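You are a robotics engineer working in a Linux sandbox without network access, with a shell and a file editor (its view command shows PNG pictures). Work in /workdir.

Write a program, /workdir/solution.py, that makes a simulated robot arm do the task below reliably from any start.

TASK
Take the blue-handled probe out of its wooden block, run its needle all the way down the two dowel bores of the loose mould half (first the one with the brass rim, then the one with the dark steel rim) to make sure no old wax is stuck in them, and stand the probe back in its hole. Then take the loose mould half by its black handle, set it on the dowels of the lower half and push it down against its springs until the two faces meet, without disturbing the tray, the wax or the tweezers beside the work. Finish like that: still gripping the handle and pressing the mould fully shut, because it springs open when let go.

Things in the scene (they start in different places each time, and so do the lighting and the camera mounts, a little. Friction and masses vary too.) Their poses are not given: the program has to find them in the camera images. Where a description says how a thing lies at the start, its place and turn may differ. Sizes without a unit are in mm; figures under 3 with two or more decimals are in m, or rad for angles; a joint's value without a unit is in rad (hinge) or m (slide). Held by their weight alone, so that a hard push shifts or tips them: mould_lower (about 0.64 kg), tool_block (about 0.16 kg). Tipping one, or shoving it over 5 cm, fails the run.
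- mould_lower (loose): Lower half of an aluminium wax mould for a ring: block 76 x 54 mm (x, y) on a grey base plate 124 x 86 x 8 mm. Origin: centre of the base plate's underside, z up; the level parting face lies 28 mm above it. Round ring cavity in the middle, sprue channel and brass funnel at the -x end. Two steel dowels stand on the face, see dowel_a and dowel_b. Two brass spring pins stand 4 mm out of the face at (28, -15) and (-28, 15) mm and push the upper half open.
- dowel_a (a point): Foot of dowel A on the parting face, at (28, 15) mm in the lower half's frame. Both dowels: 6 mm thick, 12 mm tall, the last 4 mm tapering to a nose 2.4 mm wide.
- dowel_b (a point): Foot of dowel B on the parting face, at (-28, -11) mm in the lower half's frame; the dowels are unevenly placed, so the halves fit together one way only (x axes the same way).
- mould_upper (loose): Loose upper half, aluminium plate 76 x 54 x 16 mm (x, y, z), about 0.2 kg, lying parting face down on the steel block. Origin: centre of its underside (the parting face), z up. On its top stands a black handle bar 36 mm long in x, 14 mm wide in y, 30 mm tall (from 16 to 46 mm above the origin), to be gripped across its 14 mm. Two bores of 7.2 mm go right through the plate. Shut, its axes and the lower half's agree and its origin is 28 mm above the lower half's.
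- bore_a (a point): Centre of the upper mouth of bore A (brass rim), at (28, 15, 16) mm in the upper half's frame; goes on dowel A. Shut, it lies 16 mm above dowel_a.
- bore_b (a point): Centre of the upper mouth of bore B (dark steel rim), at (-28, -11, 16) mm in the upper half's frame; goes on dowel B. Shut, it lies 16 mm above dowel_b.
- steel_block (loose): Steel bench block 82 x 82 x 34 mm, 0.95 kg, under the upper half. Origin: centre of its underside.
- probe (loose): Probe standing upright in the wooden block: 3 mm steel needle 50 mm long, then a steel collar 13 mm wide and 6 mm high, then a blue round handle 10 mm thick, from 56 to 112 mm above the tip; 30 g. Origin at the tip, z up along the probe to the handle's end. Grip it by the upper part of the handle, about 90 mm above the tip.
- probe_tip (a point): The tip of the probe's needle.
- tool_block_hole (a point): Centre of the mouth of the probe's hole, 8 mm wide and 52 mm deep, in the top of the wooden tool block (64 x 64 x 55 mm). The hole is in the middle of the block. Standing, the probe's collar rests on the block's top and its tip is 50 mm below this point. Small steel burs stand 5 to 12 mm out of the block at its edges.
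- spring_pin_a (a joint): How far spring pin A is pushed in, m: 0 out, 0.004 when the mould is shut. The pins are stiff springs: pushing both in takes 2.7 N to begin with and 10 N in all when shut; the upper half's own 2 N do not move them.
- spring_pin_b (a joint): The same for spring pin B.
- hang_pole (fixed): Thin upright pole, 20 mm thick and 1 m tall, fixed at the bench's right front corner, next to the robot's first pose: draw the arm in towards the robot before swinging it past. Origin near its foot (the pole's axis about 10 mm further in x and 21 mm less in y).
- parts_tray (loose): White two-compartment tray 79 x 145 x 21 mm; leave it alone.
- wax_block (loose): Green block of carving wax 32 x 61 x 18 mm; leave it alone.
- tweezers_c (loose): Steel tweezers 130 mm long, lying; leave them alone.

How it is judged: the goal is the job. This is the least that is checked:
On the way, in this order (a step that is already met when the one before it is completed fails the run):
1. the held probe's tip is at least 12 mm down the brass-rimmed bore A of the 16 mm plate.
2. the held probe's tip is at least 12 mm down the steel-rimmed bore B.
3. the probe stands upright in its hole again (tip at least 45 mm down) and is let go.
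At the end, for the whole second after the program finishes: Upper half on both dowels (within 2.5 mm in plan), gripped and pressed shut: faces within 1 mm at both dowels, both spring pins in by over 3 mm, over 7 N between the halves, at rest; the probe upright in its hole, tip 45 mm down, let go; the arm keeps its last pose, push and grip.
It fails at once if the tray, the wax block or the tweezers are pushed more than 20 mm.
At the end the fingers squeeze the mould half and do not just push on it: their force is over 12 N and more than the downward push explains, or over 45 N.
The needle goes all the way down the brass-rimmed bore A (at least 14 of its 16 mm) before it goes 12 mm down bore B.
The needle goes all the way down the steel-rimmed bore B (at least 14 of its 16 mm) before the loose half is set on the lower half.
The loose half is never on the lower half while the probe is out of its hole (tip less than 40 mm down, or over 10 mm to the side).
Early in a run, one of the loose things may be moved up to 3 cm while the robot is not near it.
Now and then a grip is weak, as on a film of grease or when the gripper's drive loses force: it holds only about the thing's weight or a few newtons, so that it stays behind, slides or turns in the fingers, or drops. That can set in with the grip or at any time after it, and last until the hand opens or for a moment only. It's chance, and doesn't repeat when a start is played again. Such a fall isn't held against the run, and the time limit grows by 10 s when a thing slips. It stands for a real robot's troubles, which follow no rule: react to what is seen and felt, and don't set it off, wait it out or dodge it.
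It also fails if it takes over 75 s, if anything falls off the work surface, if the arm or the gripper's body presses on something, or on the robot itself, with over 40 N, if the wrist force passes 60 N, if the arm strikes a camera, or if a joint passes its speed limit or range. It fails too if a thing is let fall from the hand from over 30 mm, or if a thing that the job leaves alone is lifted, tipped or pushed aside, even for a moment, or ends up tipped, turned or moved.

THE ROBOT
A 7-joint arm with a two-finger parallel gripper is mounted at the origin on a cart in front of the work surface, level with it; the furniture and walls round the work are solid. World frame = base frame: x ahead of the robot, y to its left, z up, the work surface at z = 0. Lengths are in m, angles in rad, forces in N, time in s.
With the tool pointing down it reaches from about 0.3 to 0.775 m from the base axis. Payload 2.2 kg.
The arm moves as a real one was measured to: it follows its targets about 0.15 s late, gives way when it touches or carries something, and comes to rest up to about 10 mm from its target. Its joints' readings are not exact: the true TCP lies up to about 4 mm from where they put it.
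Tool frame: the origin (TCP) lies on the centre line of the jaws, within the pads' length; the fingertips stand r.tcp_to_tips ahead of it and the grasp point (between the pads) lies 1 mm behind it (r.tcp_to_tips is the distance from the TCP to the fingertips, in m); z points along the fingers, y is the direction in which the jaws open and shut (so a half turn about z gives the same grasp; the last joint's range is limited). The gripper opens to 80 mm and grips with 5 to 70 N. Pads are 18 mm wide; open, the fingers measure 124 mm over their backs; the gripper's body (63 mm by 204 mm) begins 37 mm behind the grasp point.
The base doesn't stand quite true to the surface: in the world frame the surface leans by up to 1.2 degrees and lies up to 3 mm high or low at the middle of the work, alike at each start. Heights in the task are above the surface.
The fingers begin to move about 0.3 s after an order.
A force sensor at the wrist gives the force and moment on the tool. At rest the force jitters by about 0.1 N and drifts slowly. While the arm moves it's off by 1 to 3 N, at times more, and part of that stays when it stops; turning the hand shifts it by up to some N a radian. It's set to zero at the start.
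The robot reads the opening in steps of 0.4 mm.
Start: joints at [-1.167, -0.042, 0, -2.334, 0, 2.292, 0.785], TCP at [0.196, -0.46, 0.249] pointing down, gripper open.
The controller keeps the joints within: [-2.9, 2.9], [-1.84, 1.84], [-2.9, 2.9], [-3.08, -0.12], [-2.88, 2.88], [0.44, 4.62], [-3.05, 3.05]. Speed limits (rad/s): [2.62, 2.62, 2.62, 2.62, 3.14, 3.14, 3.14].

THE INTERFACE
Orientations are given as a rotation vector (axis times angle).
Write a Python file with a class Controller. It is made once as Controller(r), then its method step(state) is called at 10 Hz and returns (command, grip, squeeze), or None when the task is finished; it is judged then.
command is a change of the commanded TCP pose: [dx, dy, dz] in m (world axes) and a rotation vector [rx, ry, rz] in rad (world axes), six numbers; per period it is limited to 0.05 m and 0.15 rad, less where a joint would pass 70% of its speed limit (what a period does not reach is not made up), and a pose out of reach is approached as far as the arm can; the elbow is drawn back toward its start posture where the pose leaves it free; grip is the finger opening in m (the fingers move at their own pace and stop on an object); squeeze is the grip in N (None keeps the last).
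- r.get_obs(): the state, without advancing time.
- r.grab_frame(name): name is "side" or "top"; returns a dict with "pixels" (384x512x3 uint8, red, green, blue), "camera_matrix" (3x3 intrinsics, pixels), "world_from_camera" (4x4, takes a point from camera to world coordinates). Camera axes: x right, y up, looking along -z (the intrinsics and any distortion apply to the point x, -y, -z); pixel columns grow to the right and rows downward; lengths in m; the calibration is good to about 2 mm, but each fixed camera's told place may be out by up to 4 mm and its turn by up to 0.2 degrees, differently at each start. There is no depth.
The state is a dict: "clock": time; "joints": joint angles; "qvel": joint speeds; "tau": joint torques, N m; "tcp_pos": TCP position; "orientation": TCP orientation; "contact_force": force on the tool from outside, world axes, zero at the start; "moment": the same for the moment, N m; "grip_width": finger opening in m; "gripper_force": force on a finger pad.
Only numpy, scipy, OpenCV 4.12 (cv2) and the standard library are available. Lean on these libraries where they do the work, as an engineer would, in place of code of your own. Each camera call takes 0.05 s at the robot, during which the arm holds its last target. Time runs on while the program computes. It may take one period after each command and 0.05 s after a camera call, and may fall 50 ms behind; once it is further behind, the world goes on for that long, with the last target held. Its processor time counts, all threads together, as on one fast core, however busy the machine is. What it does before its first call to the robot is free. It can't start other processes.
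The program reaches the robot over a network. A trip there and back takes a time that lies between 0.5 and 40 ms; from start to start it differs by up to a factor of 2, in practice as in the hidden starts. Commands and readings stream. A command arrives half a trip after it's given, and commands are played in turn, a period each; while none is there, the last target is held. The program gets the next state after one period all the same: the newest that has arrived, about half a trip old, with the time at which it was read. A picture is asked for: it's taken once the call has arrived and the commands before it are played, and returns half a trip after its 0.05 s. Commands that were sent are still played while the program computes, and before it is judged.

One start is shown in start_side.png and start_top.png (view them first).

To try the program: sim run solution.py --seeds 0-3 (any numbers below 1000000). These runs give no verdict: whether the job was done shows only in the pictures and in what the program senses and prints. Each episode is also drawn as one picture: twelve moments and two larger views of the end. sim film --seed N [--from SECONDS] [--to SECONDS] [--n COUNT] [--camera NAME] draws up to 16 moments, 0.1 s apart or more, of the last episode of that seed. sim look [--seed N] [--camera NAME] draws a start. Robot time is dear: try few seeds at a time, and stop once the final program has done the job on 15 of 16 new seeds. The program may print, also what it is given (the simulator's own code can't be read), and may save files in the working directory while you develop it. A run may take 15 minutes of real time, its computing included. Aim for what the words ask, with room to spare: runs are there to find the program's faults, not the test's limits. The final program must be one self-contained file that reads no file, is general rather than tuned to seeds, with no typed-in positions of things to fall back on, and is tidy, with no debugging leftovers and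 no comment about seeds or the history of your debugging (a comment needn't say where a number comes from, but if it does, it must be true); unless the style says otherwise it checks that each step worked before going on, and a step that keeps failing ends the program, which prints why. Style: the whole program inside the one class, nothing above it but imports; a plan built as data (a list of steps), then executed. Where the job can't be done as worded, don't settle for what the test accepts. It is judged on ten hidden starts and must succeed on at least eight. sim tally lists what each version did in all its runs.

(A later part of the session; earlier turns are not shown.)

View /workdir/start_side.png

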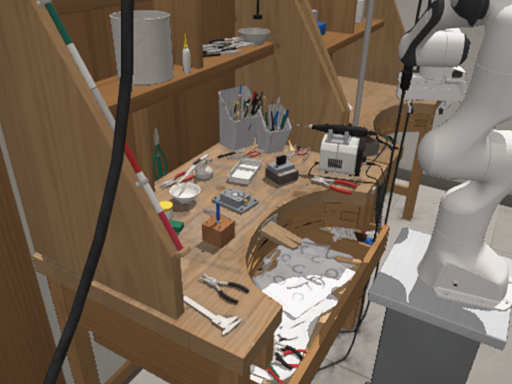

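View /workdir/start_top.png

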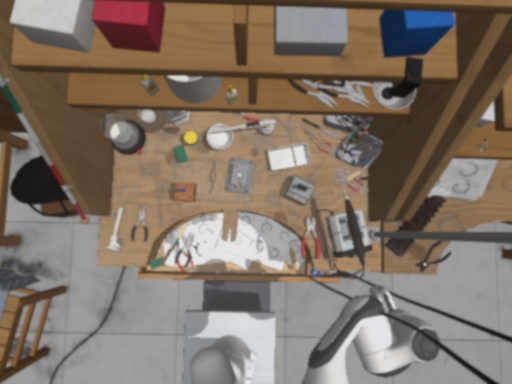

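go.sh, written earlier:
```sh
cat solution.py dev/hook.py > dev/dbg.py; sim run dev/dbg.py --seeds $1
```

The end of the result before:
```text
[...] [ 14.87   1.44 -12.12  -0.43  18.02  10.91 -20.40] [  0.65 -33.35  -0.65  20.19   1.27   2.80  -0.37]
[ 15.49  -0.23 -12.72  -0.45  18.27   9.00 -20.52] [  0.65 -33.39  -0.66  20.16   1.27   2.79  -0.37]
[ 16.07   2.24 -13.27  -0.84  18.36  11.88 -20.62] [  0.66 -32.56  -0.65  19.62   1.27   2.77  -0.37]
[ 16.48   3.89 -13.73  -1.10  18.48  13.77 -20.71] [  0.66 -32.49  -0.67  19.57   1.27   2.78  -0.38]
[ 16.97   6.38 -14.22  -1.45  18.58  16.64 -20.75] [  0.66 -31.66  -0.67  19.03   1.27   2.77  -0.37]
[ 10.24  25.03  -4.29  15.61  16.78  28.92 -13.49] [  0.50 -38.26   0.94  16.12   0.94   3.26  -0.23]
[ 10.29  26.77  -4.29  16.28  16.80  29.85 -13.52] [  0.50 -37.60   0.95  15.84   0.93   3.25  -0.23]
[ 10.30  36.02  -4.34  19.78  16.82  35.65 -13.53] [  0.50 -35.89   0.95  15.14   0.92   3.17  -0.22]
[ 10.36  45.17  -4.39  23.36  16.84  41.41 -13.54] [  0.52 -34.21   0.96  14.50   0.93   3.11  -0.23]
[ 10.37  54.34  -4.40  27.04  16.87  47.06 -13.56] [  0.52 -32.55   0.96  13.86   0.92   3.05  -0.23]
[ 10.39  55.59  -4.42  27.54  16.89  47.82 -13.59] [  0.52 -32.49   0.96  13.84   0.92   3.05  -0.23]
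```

```bash
cd /workdir; python3 - <<'E'
s=open('dev/ctl2.py').read()
s=s.replace("K=J.T@Kx@J+Kq;D=(J.T@np.diag([15,15,15,1,1,1])@J+np.diag([6,7,14,5.5,8,2.8,1.8]))*s.ds","K=J.T@KxB@J+KqB;D=(J.T@np.diag([21,21,21,.66,.66,.66])@J+np.diag([15,19,33,11,13,6.7,2.8]))*s.ds")
s=s.replace("*2.4+np.diag([.4,.6,.4,.3,.1,.1,.06])*1.3","*2.46+np.diag([.4,.6,.4,.3,.1,.1,.06])*3.5")
s=s.replace("class Arm:","KqB=np.diag([94,90,142,36,81,71,25.]);KxB=np.diag([668,668,668,0,0,0.]);FB=np.array([1.29,2.21,1.72,.99,1.69,2.16,.62])\nclass Arm:")
s=s.replace("FR*k,rng.uniform(.09,.12)","FB*k,rng.uniform(.08,.11)").replace("kp=0.):","kp=0.,B=0):\n    Kx_,Kq_,FR_=(KxB,KqB,FB) if B else (Kx,Kq,FR)")
s=s.replace("ff*FR*","ff*FR_*").replace("solve(Kx+Jp.T@Kq@Jp","solve(Kx_+Jp.T@Kq_@Jp").replace("dq/eps","dq/np.array(eps)").replace("ff*FR_","np.array(ff)*FR_")
s=s[:s.index("  L=[")]+"""  e=[.008,.003,.008,.003,.003,.003,.003];f=[.7,1,.7,1,1,1,1]
  L=[dict(B=B,**k) for B in(0,1) for k in(dict(),dict(eps=e),dict(ff=f),dict(eps=e,tv=.06),dict(eps=e,ff=.9),dict(eps=e,ff=1.1),dict(eps=e,kv=.3),dict(eps=e,ki=.1))]
  for kw,r in Pool(4).map(ev,L):print(kw,r*10)
"""
open('dev/ctl3.py','w').write(s)
E
OMP_NUM_THREADS=1 python3 dev/ctl3.py
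```

```text
{'B': 0} [ 6.9 16.4 19.2 15.3  4.5]
{'B': 0, 'eps': [0.008, 0.003, 0.008, 0.003, 0.003, 0.003, 0.003]} [ 7.2 17.7 19.1 14.3  4.7]
{'B': 0, 'ff': [0.7, 1, 0.7, 1, 1, 1, 1]} [ 7.0 17.3 19.4 14.6  4.5]
{'B': 0, 'eps': [0.008, 0.003, 0.008, 0.003, 0.003, 0.003, 0.003], 'tv': 0.06} [ 8.1 18.8 23.3 23.4  5.9]
{'B': 0, 'eps': [0.008, 0.003, 0.008, 0.003, 0.003, 0.003, 0.003], 'ff': 0.9} [ 9.0 19.3 28.4 11.4  5.4]
{'B': 0, 'eps': [0.008, 0.003, 0.008, 0.003, 0.003, 0.003, 0.003], 'ff': 1.1} [ 6.5 16.8 17.9 25.8  3.8]
{'B': 0, 'eps': [0.008, 0.003, 0.008, 0.003, 0.003, 0.003, 0.003], 'kv': 0.3} [ 8.3 18.9 22.5 15.7  4.5]
{'B': 0, 'eps': [0.008, 0.003, 0.008, 0.003, 0.003, 0.003, 0.003], 'ki': 0.1} [ 8.2 18.2 19.7 13.5  5.5]
{'B': 1} [ 4.8  9.8 10.4  6.1  3.2]
{'B': 1, 'eps': [0.008, 0.003, 0.008, 0.003, 0.003, 0.003, 0.003]} [ 5.3 10.2 10.3  6.3  3.6]
{'B': 1, 'ff': [0.7, 1, 0.7, 1, 1, 1, 1]} [ 5.2  9.8 10.4  5.9  3.5]
{'B': 1, 'eps': [0.008, 0.003, 0.008, 0.003, 0.003, 0.003, 0.003], 'tv': 0.06} [ 5.0  9.9 11.0 16.6  5.0]
{'B': 1, 'eps': [0.008, 0.003, 0.008, 0.003, 0.003, 0.003, 0.003], 'ff': 0.9} [ 6.5 11.6 14.3  7.1  4.0]
{'B': 1, 'eps': [0.008, 0.003, 0.008, 0.003, 0.003, 0.003, 0.003], 'ff': 1.1} [ 6.0 10.2 10.3 22.9  4.8]
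{'B': 1, 'eps': [0.008, 0.003, 0.008, 0.003, 0.003, 0.003, 0.003], 'kv': 0.3} [ 5.1 10.5 11.3  6.7  4.4]
{'B': 1, 'eps': [0.008, 0.003, 0.008, 0.003, 0.003, 0.003, 0.003], 'ki': 0.1} [ 5.4 10.4 10.1  4.9  4.2]
```

```bash
cd /workdir; cat > dev/vw.py <<'E'
from off import *
def load(e):
    c=Controller(R(None))
    for k,v in e.items():
        if k!='state':setattr(c,k,v.copy() if hasattr(v,'copy') else v)
    c.sense(e['state']);return c
if __name__=='__main__':
  t=[]
  for a in sys.argv[1:]:
    n,*idx=a.split(':');log,ev=pickle.load(open(f'data/run{n}.pkl','rb'))
    for i in (map(int,idx) if idx else [i for i,e in enumerate(ev) if e['held']]):
        c=load(ev[i]);u=c.project('side',c.held_pose()[:3,3]+[0,0,.04 if c.held=='probe' else .01]).astype(int);s=np.s_[u[1]-28:u[1]+28,u[0]-25:u[0]+25]
        im=cv2.resize(c.frames['side']['pixels'][s],None,fx=6,fy=6,interpolation=cv2.INTER_CUBIC)
        m=cv2.resize(c.arm_mask('side')[s],None,fx=6,fy=6,interpolation=0);cv2.drawContours(im,cv2.findContours(m,0,1)[0],-1,(255,255,0),1)
        if c.held:
            P=c.apply(c.held_pose(),[[0,0,0],[0,0,.056]] if c.held=='probe' else [[i*.038,j*.027,z] for i in(-1,1) for j in(-1,1) for z in(0,.016)])
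            for p in (c.project('side',P)-[u[0]-25,u[1]-28]+.5)*6:cv2.circle(im,tuple(p.astype(int)),2,(255,0,0),-1)
        cv2.putText(im,f'{n}:{i}',(2,14),0,.5,(255,255,255));t.append(im)
  t+=[t[0]*0]*(-len(t)%6);cv2.imwrite('pics/vw.png',np.vstack([np.hstack(t[i:i+6]) for i in range(0,len(t),6)])[...,::-1])
E
python3 dev/vw.py 0 100; python3 dev/tr.py 100 38.3 42.7
```

View /workdir/pics/vw.png

```text
38.3 [613.0 -10.4  62.2] e [-0.0 -1.3  0.2] [-2.2 -1.3 -5.1] F [ 0.5 -0.3  0.5] [-2 -2  0] 49.9 0 
38.4 [612.9 -10.9  62.2] e [ 0.0 -0.9  0.2] [-2.1 -1.5 -5.8] F [ 0.7 -0.1  0.6] [-2 -3 -1] 49.9 0 
38.5 [612.9 -11.3  62.1] e [ 0.0 -0.4  0.2] [-1.5 -1.6 -6.9] F [ 0.6 -0.2  0.2] [-3 -2  0] 49.9 0 
38.6 [612.9 -11.3  62.1] e [ 0.1 -0.4  0.3] [-1.1 -1.7 -8.6] F [0.3 0.1 0.0] [-2 -2 -1] 49.9 0 
38.7 [612.9 -11.0  62.1] e [ 0.1 -0.8  0.3] [ -1.1  -1.8 -10.3] F [0.2 0.3 0.2] [-1 -3 -1] 49.9 0 
38.8 [612.9 -10.9  62.0] e [ 0.1 -0.9  0.3] [ -1.5  -1.8 -11.1] F [0.3 0.1 0.2] [-1 -2  0] 49.9 0 
38.9 [612.9 -11.3  62.0] e [ 0.0 -0.5  0.3] [ -1.7  -1.5 -11.1] F [ 0.9  0.3 -0.2] [-1 -3  0] 46.1 0 
39.0 [612.9 -11.7  62.0] e [ 0.0 -0.0  0.4] [ -0.8  -1.6 -11.5] F [ 0.5  0.2 -0.1] [-3 -2  0] 36.7 0 
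39.1 [612.9 -11.4  62.0] e [ 0.1 -0.3  0.4] [  0.6  -1.8 -11.2] F [0.4 0.2 0.3] [-1 -2 -1] 26.8 0 
39.2 [612.9 -10.7  61.9] e [ 0.0 -1.1  0.4] [-0.7 -1.9 -9.4] F [0.2 0.4 0.3] [ 1 -3  0] 17.0 0 
39.3 [613.1 -10.9  61.9] e [-0.1 -0.9  0.4] [-3.4 -0.9 -7.2] F [0.3 0.9 1.1] [ 4 -5  0] 13.6 65 
39.4 [613.1 -11.7  62.0] e [-0.2 -0.2  2.6] [-4.2 -0.4 -6.1] F [ 0.2 -0.0  0.9] [-5 -7 -1] 13.6 65 
39.5 [613.1 -11.8  61.9] e [-0.2  0.1  7.1] [-0.2 -0.7 -6.2] F [ 0.2 -0.6  0.4] [-4 -5 -1] 13.6 65 
39.6 [613.5 -11.4  62.7] e [-0.6 -0.3 13.0] [ 2.5  0.3 -5.0] F [ 0.7  0.7 -2.6] [-1  3  0] 13.6 65 
39.7 [614.7 -11.2  66.2] e [-1.9 -0.5 13.9] [ 1.7  4.6 -4.7] F [ 0.4 -0.1 -2.5] [ 4 -2  0] 13.6 65 
39.8 [615.7 -12.3  72.1] e [-3.0  0.6 10.3] [-0.2  6.7 -2.1] F [ 0.1 -0.2 -2.2] [-1 -1 -1] 13.6 65 
39.9 [616.4 -12.8  79.1] e [-3.7  1.1  3.8] [-1.0  7.1 -1.6] F [ 1.1 -0.2 -2.1] [-5 -2 -1] 13.6 65 
40.0 [616.7 -11.5  84.6] e [-4.4  3.0 -1.3] [-1.3  6.3 26.0] F [-0.2  0.4 -1.5] [-2 -1  0] 13.6 65 
40.1 [616.4 -10.2  86.4] e [-5.0  8.3 -2.7] [-1.9  6.6 84.6] F [ 0.7  0.1 -1.2] [ 2 -7 -1] 13.6 65 
40.2 [614.2  -9.9  84.7] e [-4.0 17.9 -0.4] [ -0.9   1.4 169.1] F [-0.1 -0.4 -1.4] [-6  1 -3] 13.6 65 
40.3 [612.5  -7.3  83.0] e [-4.1 28.3  1.2] [ -1.3  -1.1 258.0] F [ 0.5 -1.1 -2.1] [-10   1  -2] 13.6 65 
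40.4 [612.0  -0.0  82.7] e [-5.4 34.1  1.5] [ -2.6  -1.4 319.8] F [ 0.8 -1.1 -2.4] [-11  -3  -2] 13.6 65 
40.5 [611.1  12.1  83.3] e [-6.2 35.1  0.9] [ -3.6  -2.0 352.5] F [ 1.8 -1.1 -1.2] [-9 -6 -2] 13.6 65 
40.6 [609.3  26.9  83.9] e [-6.2 33.4  0.4] [ -4.3  -2.9 365.2] F [ 1.5 -1.6 -0.9] [-2 -5 -1] 13.6 65 
40.7 [607.1  41.2  84.1] e [-5.7 32.2  0.1] [ -4.2  -3.6 370.2] F [ 1.6 -0.9 -1.0] [-1 -6 -1] 13.6 65 
40.8 [604.9  54.2  84.1] e [-5.3 32.3  0.1] [ -3.6  -3.9 372.7] F [ 0.6 -0.4 -1.0] [-4 -7  0] 13.6 65 
40.9 [603.0  66.9  84.2] e [-5.1 32.8  0.1] [ -3.3  -4.2 373.9] F [ 1.2 -0.8 -1.9] [-6 -8 -1] 13.6 65 
41.0 [601.3  79.9  84.6] e [-4.8 29.5 -0.4] [ -4.3  -3.3 344.5] F [ 1.1 -0.7 -1.5] [ -6 -10  -1] 13.6 65 
41.1 [599.8  93.2  85.5] e [-4.2 22.7 -1.2] [ -6.6  -1.5 284.7] F [ 1.4  0.7 -2.0] [ -2 -15   0] 13.6 65 
41.2 [597.4 105.1  86.1] e [-2.2 14.1 -1.9] [ -8.1  -2.6 204.2] F [ 3.0 -0.5 -1.6] [  2 -11   0] 13.6 65 
41.3 [595.8 113.4  86.7] e [-0.5  5.8 -2.4] [ -8.8  -4.1 115.8] F [ 2.6  1.0 -1.9] [ 2 -8  1] 13.6 65 
41.4 [596.0 118.3  87.0] e [-0.8  0.9 -2.8] [-8.5 -1.6 55.8] F [ 3.4 -0.2 -2.8] [ -2 -18   0] 13.6 65 
41.5 [595.1 120.6  85.7] e [ 0.1 -1.3 -1.5] [-4.7 -2.1 25.8] F [ 2.8 -0.0 -1.4] [  0 -16   0] 13.6 65 
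41.6 [594.3 121.1  84.6] e [ 1.1 -1.8 -0.4] [-4.0 -4.0 19.2] F [ 2.4 -0.0 -1.7] [ -4 -11  -1] 13.6 65 
41.7 [594.5 120.3  84.5] e [ 0.8 -0.9 -0.3] [-3.5 -3.6 19.2] F [ 3.2  0.2 -1.9] [ -4 -15  -2] 13.6 65 
41.8 [594.8 119.3  84.5] e [ 0.5  0.1 -0.3] [-2.8 -2.9 17.9] F [ 2.5 -0.1 -1.9] [ -4 -15  -2] 13.6 65 
41.9 [594.9 118.3  84.3] e [ 0.4  1.1 -0.1] [-1.3 -2.7 16.0] F [ 3.1 -0.4 -1.8] [ -6 -16  -2] 13.6 65 
42.0 [595.0 117.9  84.2] e [0.3 1.6 0.1] [ 0.5 -2.3 14.2] F [ 3.3 -0.0 -2.1] [ -5 -15  -2] 13.6 65 
42.1 [595.1 118.2  84.0] e [0.2 1.4 0.2] [ 1.3 -1.6 12.8] F [ 3.0  0.1 -2.0] [ -3 -15  -1] 13.6 65 
42.2 [594.9 118.6  83.7] e [0.4 1.0 0.5] [ 1.7 -1.9 11.6] F [ 3.4  0.2 -1.8] [ -4 -14  -2] 13.6 65 
42.3 [595.2 119.2  83.6] e [ 0.2  0.4 -6.4] [ 2.0 -1.9  9.3] F [ 3.0 -0.2 -2.0] [ -3 -13  -1] 13.6 65 
42.7 [595.2 119.2  83.5] e [ 0.2  0.4 -6.3] [ 2.6 -2.1  8.7] F [ 3.0 -0.1 -1.7] [ -2 -15  -2] 13.6 65
```

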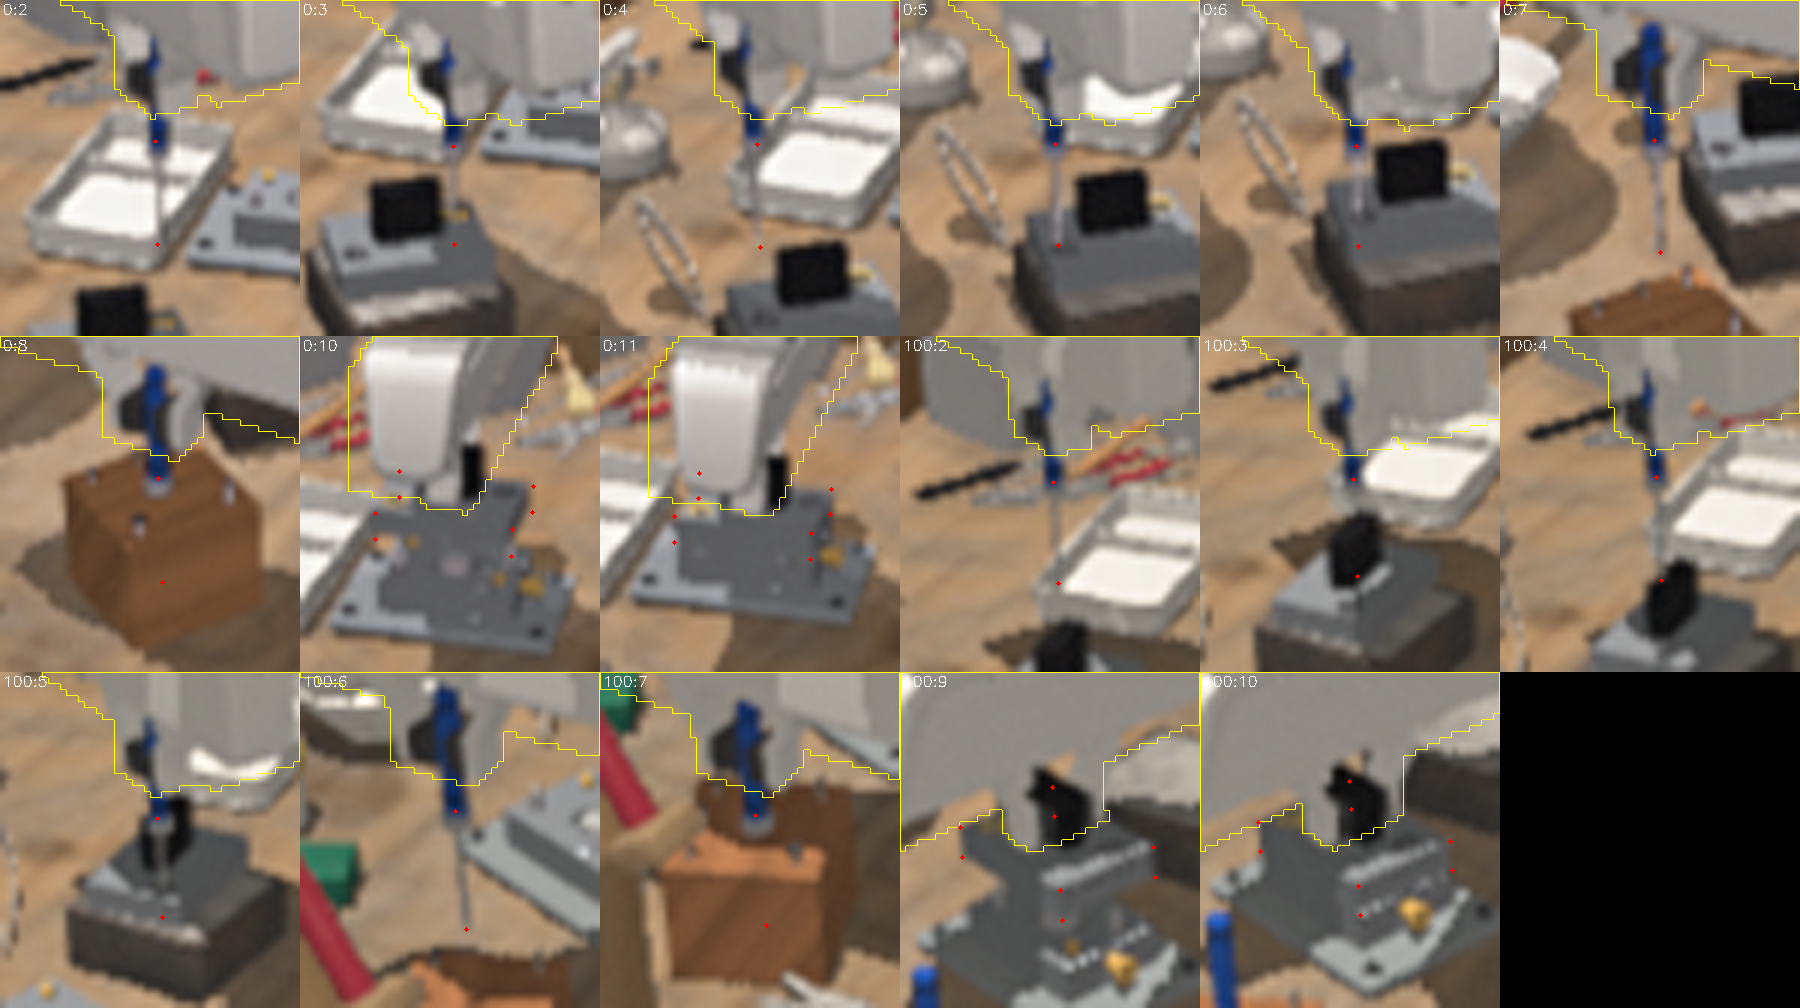

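```bash
cd /workdir; python3 - <<'E'
from dev.ed import edit
edit([
("0.2096, 0.288, 0.2096","0.2096, 0.285, 0.21"),
("np.diag([40.0, 30, 50, 25, 35, 25, 10])","np.diag([75.0, 72, 114, 29, 65, 57, 20])"),
("np.diag([400.0, 400, 400, 15, 15, 15])","np.diag([535.0, 535, 535, 0, 0, 0])"),
("[0.75, 0.95, 0.55, 0.68, 0.8, 0.98, 0.3])","[1.0, 1.75, 1.2, 0.8, 1.35, 1.7, 0.5])\n    FRICTION_RAMP = np.array([0.006, 0.003, 0.006, 0.003, 0.003, 0.003, 0.003])"),
("elbow_drift) / 0.003,","elbow_drift) / self.FRICTION_RAMP,"),
("    SQUEEZE, PRESS = 65.0, 24.0\n","""    SQUEEZE, PRESS = 65.0, 25.0
    PROBE_YAW = 1.35    # jaws along the bench's side panel, and across the side camera's view
    TRAVEL_HEIGHT = 0.205
"""),
("self.held, self.probe_in_block, self.cleared = None, True, set()","self.held, self.probe_in_block, self.cleared = None, True, set()\n        self.half_stand = None"),
('''        for name in ("lower", "block", "upper"):
            self.find(name, self.STEEL if name == "upper" else 0.0)
''','''        for name in ("lower", "block", "upper"):
            self.find(name)
'''),
(("    def take_probe(self)","    # ------------------------------------------------------------------ motion"),'''    def take_probe(self):
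        self.probe_in_block = True
        yield from self.survey()
        if not self.probe_stands():
            raise self.Failed("the probe is not in its block")
        grasp = self.hole() @ self.pose(z=self.GRIP_HEIGHT["probe"])
        yield from self.move(self.raised(grasp, 0.06))
        yield from self.move(grasp, speed=0.1)
        yield from self.settle()
        yield from self.grip("probe")
        self.loosen("block", [0.0007, 0.0007, 0.01, 0])
        self.fuse_seat(self.hole, (0.0013, 0.0013, 0.0003), 0.012)
        self.probe_in_block = False
        yield from self.move(self.raised(self.aim, self.NEEDLE + 0.045), speed=0.1)

    def clear_bore(self, bore):
        if bore in self.cleared:
            return
        def bottom(x=None):
            return self.turned(self.part("upper", x) @ self.pose(*self.BORES[bore]), self.PROBE_YAW)
        yield from self.insert_probe("upper", bottom, self.PLATE, 0.042)
        self.cleared.add(bore)
        self.loosen("upper", [0.0003, 0.0003, 0.005, 0])
        yield from self.move(self.raised(self.aim, self.PLATE), speed=0.045, stop=False)
        yield from self.move(self.raised(self.aim, 0.042), speed=0.12)

    def return_probe(self):
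        yield from self.insert_probe("block", self.hole, self.NEEDLE, 0.035)
        yield from self.release()
        self.probe_in_block = True
        self.loosen("upper", [0.001, 0.001, 0.02, 0])
        self.forget("upper")

    def take_half(self):
        yield from self.survey()
        if not self.probe_stands():
            raise self.Failed("the probe is not standing in its block", "take the probe")
        if self.half_stand is None:
            self.half_stand = self.part("upper")
        flip = self.choose_flip()
        grasp = self.part("upper") @ self.pose(z=self.GRIP_HEIGHT["upper"], yaw=flip)
        self.opening = 0.05
        yield from self.move(self.raised(grasp, self.aim[2, 3] - grasp[2, 3] - 0.04))
        yield from self.move(grasp, speed=0.1)
        yield from self.settle()
        yield from self.grip("upper", flip)
        self.fuse_grasp_of_half()
        yield from self.move(self.raised(self.aim, 0.016), speed=0.06)
        yield from self.wait(2)
        if self.load(4) > -0.4 * self.WEIGHT["upper"]:
            yield from self.release()
            raise self.Failed("its weight is not felt")

    def set_half(self):
        """Lowers the half until it bears on the spring pins; stopped by the dowels, it tries nearby."""
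        yield from self.carry(self.shut(), self.DOWEL + 0.022)
        missed = []
        while len(missed) < 5:
            yielded = yield from self.feel(self.shut(), self.DOWEL, 7.0, missed)
            height = self.height_above(self.shut())
            on_springs = yielded is not None and 0.0018 < yielded < 0.0055
            if height < self.PIN or on_springs and height > self.DOWEL / 2:
                return
            self.say(f"stopped {height * 1e3:.1f} mm above the lower half")
            if abs(height - self.DOWEL) > 0.005:
                break
            missed.append(self.reading[:2, 3].copy())
            yield from self.move(self.raised(self.aim, self.DOWEL + 0.006 - height), speed=0.06)
        yield from self.put_half_back()
        raise self.Failed("it does not go on the dowels", "take the loose half")

    def press_shut(self):
        """Presses with a regulated force, rolling with the half until its face lies flat."""
        self.touching, pressed = True, 0
        for _ in range(40):
            self.push = np.clip(self.push + 0.2 * (self.PRESS - self.load()), 0, 1.5 * self.PRESS)
            force, moment = np.split(np.mean(self.forces[-2:], axis=0) - self.rest, 2)
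            moment += np.cross([0, 0, self.TCP_TO_SENSOR + self.GRIP_HEIGHT["upper"]], force)
            turn = 0.006 * (moment - np.clip(moment, -0.3, 0.3)) * [1, 1, 0]
            self.aim = self.hand_for(self.shifted(self.aim @ self.in_hand(), np.r_[0, 0, 0, turn]))
            yield from self.bear(1)
            pressed += abs(self.load() - self.PRESS) < 0.15 * self.PRESS
            if pressed >= 10:
                break
        height = self.height_above(self.shut())
        if pressed >= 10 and abs(height) < 0.0038 and self.state["gripper_force"] > 0.8 * self.SQUEEZE:
            self.say(f"pressing with {self.load(3):.0f} N, squeezing with {self.state['gripper_force']:.0f} N")
            return
        why = (f"{height * 1e3:.1f} mm from shut, pressing with {self.load(3):.0f} N, "
               f"squeezing with {self.state['gripper_force']:.0f} N")
        yield from self.regrip_on_dowels()
        raise self.Failed(why, "press the mould shut")

    # ------------------------------------------------------------------ skills

    def lookout(self):
        """A hand pose near the tool block from which both cameras see all the parts."""
        return self.pose(0.38, 0.6 * self.part("block")[1, 3], self.TRAVEL_HEIGHT if self.held else 0.18,
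                         self.PROBE_YAW)

    def survey(self):
        goal = self.lookout()
        if not self.held:
            self.opening = 0.08
        if np.linalg.norm(goal[:2, 3] - self.aim[:2, 3]) > 0.01:
            yield from self.move(self.raised(self.aim, goal[2, 3] - self.aim[2, 3]), speed=0.15, stop=False)
        yield from self.move(goal)
        yield from self.settle(0.002)
        self.snap("top", "side")
        self.see_cap()
        for name in ("lower", "upper", "block"):
            if not self.refresh(name):
                self.find(name)
        self.renew_backdrop()

    def choose_flip(self):
        """Which way round to grip the handle: the one that keeps the last joint in range."""
        def cost(flip):
            a, b = (self.last_joint(self.part(name) @ self.pose(yaw=flip))
                    for name in ("upper", "lower"))
            beyond = max(abs(a), abs(b), 2.85) - 2.85
            return 50 * beyond + abs(a - self.state["joints"][6]) + abs(a - b)
        return min((0.0, np.pi), key=cost)

    def grip(self, name, flip=0.0):
        """Closes the fingers; opens and closes them again if they do not squeeze."""
        self.rest = np.mean(self.forces[-3:], axis=0)
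        for _ in range(2):
            self.opening = 0.0
            for period in range(16):
                yield
                firm = self.state["gripper_force"] > 0.8 * self.SQUEEZE
                if period > 3 and (firm or self.state["grip_width"] < 0.003):
                    break
            if firm or self.state["grip_width"] < 0.003:
                break
            self.say("the fingers do not squeeze")
            yield from self.open_fingers()
        yield
        if not firm or abs(self.state["grip_width"] - self.GRIP_WIDTH[name]) > 0.004:
            yield from self.open_fingers()
            raise self.Failed("no proper grip", "take the probe" if name == "probe" else "take the loose half")
        self.held = name
        self.reset("held", [0, 0, 0, 0, 0, flip], [0.008, 0.0002, 0.008, 0.003, 0.05, 0.004])

    def check_grip(self):
        name = self.held
        if name and self.state["grip_width"] < self.GRIP_WIDTH[name] - 0.004:
            self.held, self.push, self.opening, self.aim = None, 0.0, 0.08, self.hand()
            raise self.Failed("it has slipped out of the fingers",
                              "take the probe" if name == "probe" else "take the loose half")

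    def open_fingers(self):
        self.opening = 0.05
        for _ in range(12):
            yield
            if self.state["grip_width"] > 0.028:
                break

    def release(self):
        self.held, self.push, self.aim = None, 0.0, self.hand()
        yield from self.open_fingers()

    def put_half_back(self):
        yield from self.carry(self.half_stand, 0.028)
        yield from self.feel(self.half_stand, 0.0, 4.0)
        yield from self.release()

    def regrip_on_dowels(self):
        flip = np.pi * round(self.value("held")[5] / np.pi)
        yield from self.release()
        yield from self.move(self.shut() @ self.pose(z=self.PIN + self.GRIP_HEIGHT["upper"], yaw=flip), speed=0.05)
        yield from self.settle(0.001)
        yield from self.grip("upper", flip)
        self.fuse_seat(lambda x: self.raised(self.shut(x), self.PIN), (0.0005, 0.0005, 0.0003), 0.003)

    def carry(self, seat, height):
        """Brings the held thing to `height` above its seat, travelling at the higher level."""
        goal = self.raised(self.hand_for(seat), height)
        level = max(goal[2, 3], self.aim[2, 3])
        if np.linalg.norm(goal[:2, 3] - self.aim[:2, 3]) > 0.08 and self.held == "probe":
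            level = max(level, self.TRAVEL_HEIGHT)
        yield from self.move(*[self.raised(T, level - T[2, 3]) for T in (self.aim, goal)], goal, speed=0.22)
        yield from self.settle(0.001)

    def insert_probe(self, part, seat, depth, hover):
        """Runs the needle down a hole of `part` to seat(); stopped at the mouth, it tries nearby."""
        yield from self.carry(seat(), depth + hover)
        self.snap("top", "side")
        self.see_cap()
        if part == "upper" and not self.refresh(part) and not self.looks_unmoved(part):
            yield from self.survey()
            yield from self.carry(seat(), depth + hover)
            self.snap("side")
        missed = []
        for _ in range(6):
            if self.see_probe():
                yield from self.carry(seat(), depth + hover)
                self.snap("side")
                self.see_probe()
            felt = (yield from self.feel(seat(), depth, 3.0, missed)) is not None
            self.snap("side")
            slipped = self.see_probe(depth - self.height_above(seat()))
            height = self.height_above(seat())
            if felt and abs(height) < 0.005 or slipped and abs(height) < 0.003:
                self.fuse_seat(seat, (0.0013, 0.0013, 0.0004))
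                return
            self.say(f"stopped {height * 1e3:.1f} mm above the bottom")
            at_mouth = abs(height - depth) < 0.005
            if at_mouth:
                self.fuse_seat(lambda x: self.raised(seat(x), depth), (0.05, 0.05, 0.0005))
                missed.append(self.held_pose()[:2, 3] + (self.reading - self.hand())[:2, 3])
            rise = depth + (0.006 if at_mouth else hover) - self.height_above(seat())
            yield from self.move(self.raised(self.aim, max(rise, 0.003)), speed=0.06)
            yield from self.wait(2)
            self.snap("side")
        yield from self.survey()
        raise self.Failed("cannot find the hole")

    def feel(self, seat, mouth, force, missed=()):
        """Lowers the held thing onto its seat, beside any missed spots, until `force` pushes back.

        It goes slowly near the seat and near the height `mouth`. Returns how far the obstacle
        yielded while the force grew, or None if nothing was met.
        """
        grid = np.mgrid[-20:21, -20:21].reshape(2, -1).T * 0.0005
        spots = grid + seat[:2, 3] + (self.reading - self.hand())[:2, 3]
        cost = np.linalg.norm(grid, axis=1)
        for spot in missed:
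            cost[np.linalg.norm(spots - spot, axis=1) < 0.0028] = np.inf
        seated = self.pose(*grid[cost.argmin()]) @ self.hand_for(seat)
        height = self.aim[2, 3] - seated[2, 3]
        self.aim = self.raised(seated, height)
        if missed:
            yield from self.settle()
        self.rest = np.mean(self.forces[-3:], axis=0)
        floor, lingered, first_touch = -0.005 - force / 800, 0, None
        while lingered < 4:
            fall = 0.0029 if height > mouth + 0.007 else 0.004 if 0.01 < height < mouth - 0.008 else 0.0018
            lingered += height == floor
            height = max(height - fall, floor)
            self.aim = self.raised(seated, height)
            yield from self.wait(1)
            self.touching = self.load() > 1.5
            first_touch = (first_touch or self.reading[2, 3]) if self.touching else None
            if self.load() > force:
                self.push = force
                yield from self.bear(2)
                return first_touch - self.reading[2, 3]
        return None

    def bear(self, periods):
        """Pushes down with self.push, at whatever height the hand is stopped."""
        for _ in range(periods):
            self.aim = self.raised(self.aim, self.hand()[2, 3] - self.aim[2, 3] - 0.0005)
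            yield from self.wait(1)

    def load(self, periods=1):
        """The upward force on the hand since self.rest was taken."""
        return np.mean(self.forces[-periods:], axis=0)[2] - self.rest[2]

    def height_above(self, seat):
        return self.held_pose()[2, 3] - seat[2, 3]

'''),
("missed.append(self.reading[:2, 3].copy())\n            yield from self.move(self.raised(self.aim, self.DOWEL","missed.append(self.held_spot())\n            yield from self.move(self.raised(self.aim, self.DOWEL"),
("missed.append(self.held_pose()[:2, 3] + (self.reading - self.hand())[:2, 3])","missed.append(self.held_spot())"),
("        spots = grid + seat[:2, 3] + (self.reading - self.hand())[:2, 3]\n","        spots = grid + self.held_spot() + (seat - self.held_pose())[:2, 3]\n"),
("    def height_above(self",'''    def held_spot(self):
        """Where the held thing is in plan, by the joints' readings alone."""
        return (self.reading @ self.in_hand())[:2, 3]

    def height_above(self'''),
("def move(self, *waypoints, speed=0.3):","def move(self, *waypoints, speed=0.3, stop=True):"),
("with rounded corners and gentle ends.\"\"\"","with rounded corners and, if `stop`, gentle ends.\"\"\""),
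("window = min(4, len(points) - 1)","window = min(4 if stop else 1, len(points) - 1)"),
("def hole(self, yaw, x=None)","def hole(self, x=None)"),
("self.BLOCK - self.NEEDLE), yaw)","self.BLOCK - self.NEEDLE), self.PROBE_YAW)"),
("self.hole(0), [[0","self.hole(), [[0"),
(("    def find(self","    def refresh"),'''    def find(self, name):
        """Searches the whole bench for a part. The loose half need not be on its steel block."""
        tries = []
        for px, py, yaw in self.candidates(name):
            starts = [(0.0, [px, py, yaw + flip]) for flip in (0, np.pi)]
            if name == "block":
                starts = [(0.0, [px, py, yaw, 0, 0])]
            elif name == "upper":
                on_steel = [(self.STEEL, p + [side * np.sin(yaw), -side * np.cos(yaw), 0])
                            for _, p in starts for side in (-0.009, 0.009)]
                starts = on_steel if self.half_stand is None else [(self.STEEL / 2, p) for _, p in starts]
            tries += [(*self.fit_part(name, "top", height, p, 5, 4), height) for height, p in starts]
            if max(score for _, score, _ in tries) > 0.65:
                break
        p, _, height = max(tries, key=lambda t: t[1])
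        self.reset(name, [*p[:3], height], self.PRIORS[name])
        if name == "upper" and len(p) == 3:
            self.loosen(name, [0, 0, 0, 0.02])
        self.beside[name] = p[3:]
        self.forget(name)
        if not self.refresh(name):
            raise self.Failed(f"cannot find the {name}")

'''),
("    def with_value(",'''    def looks_unmoved(self, name):
        """A rough check with the side camera, which also works in the hand's shadow."""
        *p, height = self.value(name)
        parts = self.scene(name, height, np.r_[p, self.beside[name]])
        return np.linalg.norm(self.match("side", parts, 12, np.eye(3)[:2])) < 0.008

    def with_value('''),
(("    def see_held(self)","    def blue_in_hand"),'''    def see_probe(self, hidden=0.0):
        """Measures where the held probe is, with `hidden` of its needle down a hole.

        Returns whether it has slipped in the fingers.
        """
        start, pivot = self.held_pose(), self.pose(z=0.056)
        sight = start[:3, 3] - self.frames["side"]["world_from_camera"][:3, 3]
        ahead = sight * [1, 1, 0] / np.linalg.norm(sight[:2])
        axes = np.array([np.cross(ahead, [0, 0, 1]), [0, 0, 1]])
        model = "head" if hidden > 0.035 else "probe"
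        tries = []
        for guess, handicap in ((start, 0.0), (self.blue_in_hand(), 0.04)):
            def moved(p):
                return self.shifted(guess @ pivot, np.r_[p[:2] @ axes, p[2] * ahead]) @ np.linalg.inv(pivot)
            p, score = self.fit("side", lambda p: [(model, moved(p))], np.zeros(3),
                                np.array([0.0008, 0.001, 0.02]), 12, backdrop=self.backdrop)
            tries.append((score - handicap, moved(p)))
        score, pose = max(tries, key=lambda t: t[0])
        self.renew_backdrop()

        marks = [[0, 0, 0.005], [0, 0, 0.056]]
        pixels = self.project("side", self.apply(pose, marks))
        sigmas = [5.0 if model == "head" else 0.7 if hidden > 0.005 else 0.4, 5.0, 0.25, 0.35]
        def residual(x):
            return (self.project("side", self.apply(self.held_pose(x), marks), x) - pixels).ravel()
        self.loosen("held", [0.0001, 0, 0.0002, 0, 0.001, 0])
        if score < 0.35 or self.fuse(residual, sigmas, gate=4.5) or score < 0.42:
            return False
        self.say("the probe has slipped in the fingers")
        self.loosen("held", [0.002, 0, 0.01, 0, 0.15, 0])
        self.fuse(residual, sigmas)
        return True

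'''),
(("    def renew_backdrop(","        clear = cv2"),'''    def renew_backdrop(self):
        """Keeps a side picture of the scene as it is behind the arm and the probe."""
        mask = self.arm_mask("side")
        if self.held:
            self.fill(mask, self.project("side", self.apply(self.held_pose(), self.models[self.held][0])))
'''),
("def candidates(self, name, height)","def candidates(self, name)"),
('z = height + {"lower": 0.012, "upper": 0.018,','z = {"lower": 0.012, "upper": 0.045,'),
])
edit([("print('surface'","F=np.mean(s.forces[-4:],0)-s.rest;m=F[3:]+np.cross([0,0,.241],F[:3]);print('F',F[:3],'cop',np.array([-m[1],m[0]])/F[2]*1e3,'h %.1f'%(s.height_above(s.shut())*1e3),'surface'"),
("ok=super().fuse(res,sig,gate);k=1e3 if who.startswith('fuse') else 1\n        print(","ok=super().fuse(res,sig,gate);k=1e3 if who.startswith('fuse') else 1\n        if not ok or who=='fuse_seat' or who=='see_probe' and abs(r).max()>.8 or who=='refresh' and s.state['clock']>6 and abs(r).max()>.5:print("),
("        if it>4 and o[1]<.45 and s._last[1]!='cap':","        if it>4 and o[1]<.35:"),
("    def fit(s,","    def feel(s,*a):\n        o=yield from super().feel(*a);print('       yielded',o and round(o*1e3,1),'h %.1f'%(s.height_above(a[0])*1e3));return o\n    def fit(s,")],'dev/hook.py')
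E
python3 dev/off.py | tail -3; bash dev/go.sh 3-5
```

```text
12 1.4 [616.93 -76.2  345.27] [ 558.34 -223.41  303.12] [629.19 299.12  23.13] [-0.26  1.44 -1.4 ] 5 True
13 1.37 [562.62  81.54 342.87] [690.09 -59.62 230.52] [632.06 265.75  25.43] [-0.28  3.13 -0.16] 5 True
14 1.23 [ 597.91 -146.42   14.53] [605.88  84.17 261.23] [627.06 323.13  74.42] [ 0.13 12.56  0.05] 5 True
seed 3: ran (3.48 s, 1.1 s of it while the program computed)
  peaks (forces smoothed over 0.04 s; joint_speed as a share of its limit): {'wrist_N': 0.07, 'joint_speed': 0.0}
  printed:
    log 2733310
      0.3 s  find the parts: cannot find the lower
      0.8 s  find the parts: cannot find the lower
      1.4 s  find the parts: cannot find the lower
      1.9 s  find the parts: cannot find the lower
      1.9 s  giving up: 'find the parts' failed 4 times
    F [-0.04  0.02 -0.01] cop [-647.46  250.13] h 220.5 surface [-0.06  0.74 -5.  ] joints [0. 0. 0. 0. 0. 0. 0.] held [0. 0. 0. 0. 0. 0.]
seed 4: ran (3.42 s, 1.08 s of it while the program computed)
  peaks (forces smoothed over 0.04 s; joint_speed as a share of its limit): {'wrist_N': 0.07, 'joint_speed': 0.0}
  printed:
    log 2733344
      0.2 s  find the parts: cannot find the lower
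      0.8 s  find the parts: cannot find the lower
      1.3 s  find the parts: cannot find the lower
      1.8 s  find the parts: cannot find the lower
      1.8 s  giving up: 'find the parts' failed 4 times
    F [-0.04 -0.04  0.11] cop [ 55.06 130.63] h 221.1 surface [-0.65  2.12 -2.04] joints [0. 0. 0. 0. 0. 0. 0.] held [0. 0. 0. 0. 0. 0.]
seed 5: ran (3.63 s, 1.23 s of it while the program computed)
  peaks (forces smoothed over 0.04 s; joint_speed as a share of its limit): {'wrist_N': 0.07, 'joint_speed': 0.0}
  printed:
    log 2733351
      0.3 s  find the parts: cannot find the lower
      0.8 s  find the parts: cannot find the lower
      1.4 s  find the parts: cannot find the lower
      2.0 s  find the parts: cannot find the lower
      2.0 s  giving up: 'find the parts' failed 4 times
    F [-0.1   0.02  0.02] cop [ 984.14 -373.1 ] h 220.9 surface [-0.35  1.79 -1.3 ] joints [0. 0. 0. 0. 0. 0. 0.] held [0. 0. 0. 0. 0. 0.]
seed 3 drawn, picture: /workdir/pics/film_23_3.png
seed 4 drawn, picture: /workdir/pics/film_23_4.png
seed 5 drawn, picture: /workdir/pics/film_23_5.png
3 run
```

```bash
cd /workdir; sed -i "s/'REFUSED');return ok/'REFUSED')\n        return ok/" dev/hook.py; cat solution.py dev/hook.py > dev/dbg.py; python3 -c "
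import sys;sys.path.insert(0,'dev')
from off import R,pickle
import dbg
c=dbg.Controller(R(pickle.load(open('data/g3.pkl','rb'))));list(c.find_parts());print('ok')" && bash dev/go.sh 3-5
```

```text
log 2736474
ok
seed 3: ran (46.34 s, 1.64 s of it while the program computed)
  peaks (forces smoothed over 0.04 s; joint_speed as a share of its limit): {'wrist_N': 27.91, 'joint_speed': 0.42}
  printed:
    log 2736687
      0.3 s  find the parts: done
      4.1 s  swing to the bench: done
      4.9 s  the lower has moved
           9.1 #1 fuse_seat  [-0.75 -0.54 -1.11  3.27  0.54] -> [-0.13  0.02 -0.    1.74 -0.46]
     10.4 s  take the probe: done
           yielded -0.0 h -2.6
           16.9 #3 fuse_seat  [ 0.97 -1.17 -2.23 -1.15  2.17] -> [ 0.08  0.17 -0.33 -1.39  3.85]
     18.0 s  clear bore A: done
           yielded 0.3 h -0.3
           22.4 #5 fuse_seat  [ 0.68  0.15 -0.37 -1.22 -0.78] -> [ 0.48  0.14 -0.13 -1.93  0.17]
     23.5 s  clear bore B: done
           yielded 0.1 h 0.1
           30.9 #7 fuse_seat  [ 0.37  0.96  0.21 -1.71 -4.64] -> [ 0.31  0.65  0.07 -1.45 -3.61]
     31.6 s  stand the probe back: done
     38.9 s  take the loose half: done
           yielded 1.3 h -0.3
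     43.4 s  set it on the dowels: done
     45.0 s  pressing with 25 N, squeezing with 65 N
     45.0 s  press the mould shut: done
    F [-0.   -0.45 25.56] cop [ 2.64 12.98] h -1.3 surface [-1.38  9.09  0.33] joints [ 1.07 -0.58  0.67 -0.91 -0.14 -0.15 -0.  ] held [ 0.79  0.    0.71 -0.    1.76  0.  ]
seed 4: stopped at 75.00 s: out of time (75.0 s, 3.1 s of it while the program computed)
  peaks (forces smoothed over 0.04 s; joint_speed as a share of its limit): {'wrist_N': 7.89, 'joint_speed': 0.4}
  printed:
    log 2736617
            low fit side head -0.01 [ 0.57  0.36  0.21  0.   -0.  ]
      0.2 s  find the parts: done
      4.1 s  swing to the bench: done
      4.8 s  the lower has moved
            low fit side head 0.05 [ 0.57  0.37  0.22  0.   -0.01]
           9.4 #1 fuse_seat  [-0.46 -0.33 -0.92  2.03  0.78] -> [-0.08  0.01 -0.    0.82 -0.2 ]
     10.7 s  take the probe: done
           yielded 0.3 h -1.9
           17.1 #3 fuse_seat  [ 1.25  0.21 -1.84 -3.19  1.69] -> [ 0.44  0.86 -0.34 -1.43  6.32]
     18.3 s  clear bore A: done
           19.9 #4 see_probe ('side', 'probe', 0.57) [ 0.42 -1.02  0.04 -1.06] -> [ 0.36 -0.77 -0.01 -0.8 ]
           yielded 0.1 h -0.2
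           22.9 #5 fuse_seat  [ 0.4  -0.1  -0.23 -0.83  0.15] -> [ 0.24 -0.01 -0.09 -0.75  0.56]
     24.1 s  clear bore B: done
            low fit side probe 0.25 [0.   0.01 0.04]
           27.6 #6 see_probe ('side', 'probe', 0.68) [-5.08  9.95 -1.78  8.75] -> REFUSED
     27.6 s  the probe has slipped in the fingers
           27.6 #6 see_probe ('side', 'probe', 0.68) [-5.08  9.95 -1.78  8.75] -> [-0.04 -0.51  0.02  0.07]
            low fit side probe -3.76 [-0.   -0.   -0.05]
           29.2 #7 see_probe ('side', 'probe', -3.76) [-0.19  1.67  0.77  1.63] -> [-0.12  0.63  0.44  0.78]
           yielded 0.1 h 68.6
            low fit side probe -5.16 [-0. -0.  0.]
           30.4 #8 see_probe ('side', 'probe', -5.16) [-0.16  1.54 -0.05  1.59] -> [-0.05  0.93  0.    0.99]
     30.4 s  stopped 70.2 mm above the bottom
            low fit side probe -3.9 [-0.   -0.   -0.02]
           31.2 #9 see_probe ('side', 'probe', -3.9) [-0.31  1.62  0.44  1.6 ] -> [-0.22  1.06  0.35  1.13]
           yielded 0.5 h 71.2
            low fit side probe -5.01 [ 0.   -0.    0.02]
           32.2 #10 see_probe ('side', 'probe', -5.01) [-0.49  1.21 -0.11  1.21] -> [-0.35  0.85 -0.06  0.89]
     32.2 s  stopped 72.1 mm above the bottom
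            low fit side probe -4.55 [-0.    0.   -0.04]
           33.0 #11 see_probe ('side', 'probe', -4.55) [-0.65  1.14  0.09  1.1 ] -> [-0.51  0.81  0.1   0.83]
           yielded 0.2 h 72.4
            low fit side probe -5.04 [ 0.  0. -0.]
           34.0 #12 see_probe ('side', 'probe', -5.04) [-3.02  1.   -1.19  0.76] -> REFUSED
     34.0 s  the probe has slipped in the fingers
           34.0 #12 see_probe ('side', 'probe', -5.04) [-3.02  1.   -1.19  0.76] -> [-0.05 -0.85  0.02  0.  ]
     34.0 s  stopped 73.1 mm above the bottom
            low fit side probe -3.29 [-0.   -0.   -0.01]
           34.6 #13 see_probe ('side', 'probe', -3.29) [-0.82  0.24  2.1  -0.41] -> REFUSED
     34.6 s  the probe has slipped in the fingers
           34.6 #13 see_probe ('side', 'probe', -3.29) [-0.82  0.24  2.1  -0.41] -> [-0.49 -0.6   0.47  0.08]
            low fit side probe -5.71 [-0.    0.   -0.01]
           36.0 #14 see_probe ('side', 'probe', -5.71) [0.16 1.87 0.11 1.96] -> [0.15 0.86 0.13 0.88]
           yielded 0.1 h 27.5
            low fit side probe -21.02 [-0.   -0.   -0.04]
           38.8 #15 see_probe ('side', 'probe', -21.02) [2.44 0.76 1.44 0.91] -> REFUSED
     38.8 s  stopped 27.5 mm above the bottom
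            low fit side probe -6.12 [-0.   -0.   -0.01]
           40.4 #16 see_probe ('side', 'probe', -6.12) [1.68 1.16 0.88 1.3 ] -> REFUSED
     40.4 s  the probe has slipped in the fingers
           40.4 #16 see_probe ('side', 'probe', -6.12) [1.68 1.16 0.88 1.3 ] -> [-0.08  0.48  0.1   0.06]
            low fit side probe -4.56 [-0.   -0.   -0.02]
           41.9 #17 see_probe ('side', 'probe', -4.56) [-0.25  0.84 -0.16  0.86] -> [-0.13  0.4  -0.07  0.43]
           yielded 0.0 h 33.0
            low fit side probe 0.32 [-0.    0.    0.05]
            low fit side probe -15.31 [-0.    0.   -0.02]
     44.5 s  stopped 33.1 mm above the bottom
            low fit side probe 0.35 [-0.    0.    0.02]
            low fit side probe -6.35 [-0.    0.   -0.02]
           yielded 0.1 h 33.0
            low fit side probe 0.24 [-0.    0.    0.04]
            low fit side probe -16.18 [-0.    0.   -0.03]
     48.6 s  stopped 33.2 mm above the bottom
     52.5 s  the block has moved
           52.5 #22 refresh ('top', 'block', 0.81) [-6.64  1.05 -4.74  0.67] -> [-0.01  0.    0.   -0.  ]
            low fit side block 0.24 [ 0.57  0.35  0.18  0.   -0.  ]
     52.5 s  stand the probe back: cannot find the hole
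           55.3 #23 see_probe ('side', 'probe', 0.61) [-2.41  3.18 -1.14  3.15] -> REFUSED
     55.3 s  the probe has slipped in the fingers
           55.3 #23 see_probe ('side', 'probe', 0.61) [-2.41  3.18 -1.14  3.15] -> [-0.08 -0.52  0.07  0.04]
           56.5 #24 see_probe ('side', 'probe', 0.48) [-2.3   4.03 -0.65  3.98] -> REFUSED
     56.5 s  the probe has slipped in the fingers
           56.5 #24 see_probe ('side', 'probe', 0.48) [-2.3   4.03 -0.65  3.98] -> [-0.19 -0.45  0.2   0.11]
           yielded 0.3 h 46.5
            low fit side probe -7.13 [-0.   -0.   -0.01]
           59.0 #25 see_probe ('side', 'probe', -7.13) [0.58 1.37 0.21 1.47] -> [0.29 0.77 0.13 0.73]
     59.0 s  stopped 48.7 mm above the bottom
           59.0 #25 fuse_seat  [  1.06   2.78  -1.29   0.78 -15.67] -> [  1.     2.95  -0.2    0.61 -15.97]
            low fit side probe -10.53 [-0.   -0.   -0.02]
           yielded -0.1 h 49.9
            low fit side probe -8.9 [-0.    0.   -0.01]
           61.4 #27 see_probe ('side', 'probe', -8.9) [0.93 0.58 0.35 0.67] -> [0.69 0.53 0.26 0.53]
     61.4 s  stopped 50.2 mm above the bottom
           61.4 #27 fuse_seat  [  0.38   0.31   0.18  -2.97 -11.77] -> [  0.39   0.31   0.09  -2.95 -11.7 ]
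            low fit side probe -9.8 [-0.    0.   -0.02]
           yielded 0.3 h 50.0
            low fit side probe -8.47 [ 0. -0.  0.]
           63.8 #29 see_probe ('side', 'probe', -8.47) [1.73 1.34 0.63 1.5 ] -> REFUSED
     63.8 s  the probe has slipped in the fingers
           63.8 #29 see_probe ('side', 'probe', -8.47) [1.73 1.34 0.63 1.5 ] -> [-0.05  0.62  0.08  0.06]
     63.8 s  stopped 55.0 mm above the bottom
            low fit side probe -6.2 [-0.    0.   -0.02]
           64.9 #30 see_probe ('side', 'probe', -6.2) [-0.07  0.87  0.15  0.9 ] -> [-0.06  0.41  0.11  0.44]
           yielded 0.0 h 57.4
            low fit side probe -4.34 [-0.    0.   -0.01]
     67.5 s  stopped 57.5 mm above the bottom
            low fit side probe -3.63 [-0.    0.   -0.01]
           68.5 #32 see_probe ('side', 'probe', -3.63) [1.47 0.27 0.86 0.34] -> [1.04 0.3  0.6  0.27]
           yielded -0.1 h 58.3
            low fit side probe -7.54 [-0.    0.   -0.02]
           70.7 #33 see_probe ('side', 'probe', -7.54) [ 1.03 -0.1   0.4  -0.04] -> [ 0.79  0.01  0.29 -0.01]
     70.7 s  stopped 58.3 mm above the bottom
            low fit side probe -5.42 [-0.   -0.   -0.01]
           yielded -0.2 h 58.6
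            low fit side probe -6.94 [-0.   -0.   -0.01]
     74.3 s  stopped 58.7 mm above the bottom
    F [-0.44 -0.17  3.51] cop [ 23.04 102.47] h 41.1 surface [-2.91 11.79  0.63] joints [-0.1   0.24  0.37 -1.38  0.57  0.34  0.2 ] held [ 26.22   0.02  56.71  -0.36 433.38   0.  ]
seed 5: ran (45.82 s, 1.8 s of it while the program computed)
  peaks (forces smoothed over 0.04 s; joint_speed as a share of its limit): {'wrist_N': 26.46, 'joint_speed': 0.46}
  printed:
    log 2736637
            low fit side head 0.01 [ 0.61  0.35  1.48  0.   -0.  ]
      0.3 s  find the parts: done
      4.3 s  swing to the bench: done
      5.1 s  the lower has moved
            low fit side head 0.02 [ 0.6   0.36  1.48  0.   -0.  ]
           9.8 #1 fuse_seat  [-0.44 -0.73 -0.51  2.51 -0.09] -> [-0.05 -0.01 -0.    1.3  -0.43]
     11.1 s  take the probe: done
           yielded 0.6 h -1.5
           17.0 #3 fuse_seat  [ 0.49 -0.27 -1.43 -0.95 -0.08] -> [-0.01  0.33 -0.38  2.04  2.09]
     18.1 s  clear bore A: done
           yielded 0.3 h -0.5
           22.6 #5 fuse_seat  [ 0.72  0.32 -0.55 -1.68  1.29] -> [ 0.43  0.37 -0.22 -0.59  2.8 ]
     23.7 s  clear bore B: done
            low fit top cap 0.32 [ 0. -0.]
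            low fit side probe -0.41 [-0.    0.   -0.02]
            low fit side probe -2.07 [-0.   -0.   -0.01]
           yielded 0.1 h 0.1
            low fit side head -20.4 [ 0.    0.   -0.09]
            low fit side head -9.54 [ 0. -0.  0.]
           30.2 #7 fuse_seat  [ 0.45  0.27  0.08 -2.01 -1.95] -> [ 0.3   0.17  0.03 -1.69 -1.71]
     30.9 s  stand the probe back: done
            low fit side head 0.01 [ 0.6   0.36  1.5   0.   -0.  ]
     38.3 s  take the loose half: done
           yielded 4.2 h 0.6
     43.0 s  set it on the dowels: done
     44.5 s  pressing with 27 N, squeezing with 65 N
     44.5 s  press the mould shut: done
    F [-1.54 -0.38 26.87] cop [10.04  4.21] h -0.1 surface [-1.4  12.52 -2.12] joints [-0.45  0.39 -0.16 -1.16 -0.12 -0.26  0.  ] held [-1.05  0.    0.74 -0.   -2.19  0.  ]
seed 3 drawn, picture: /workdir/pics/film_26_3.png
seed 4 drawn, picture: /workdir/pics/film_26_4.png
seed 5 drawn, picture: /workdir/pics/film_26_5.png
3 run
```

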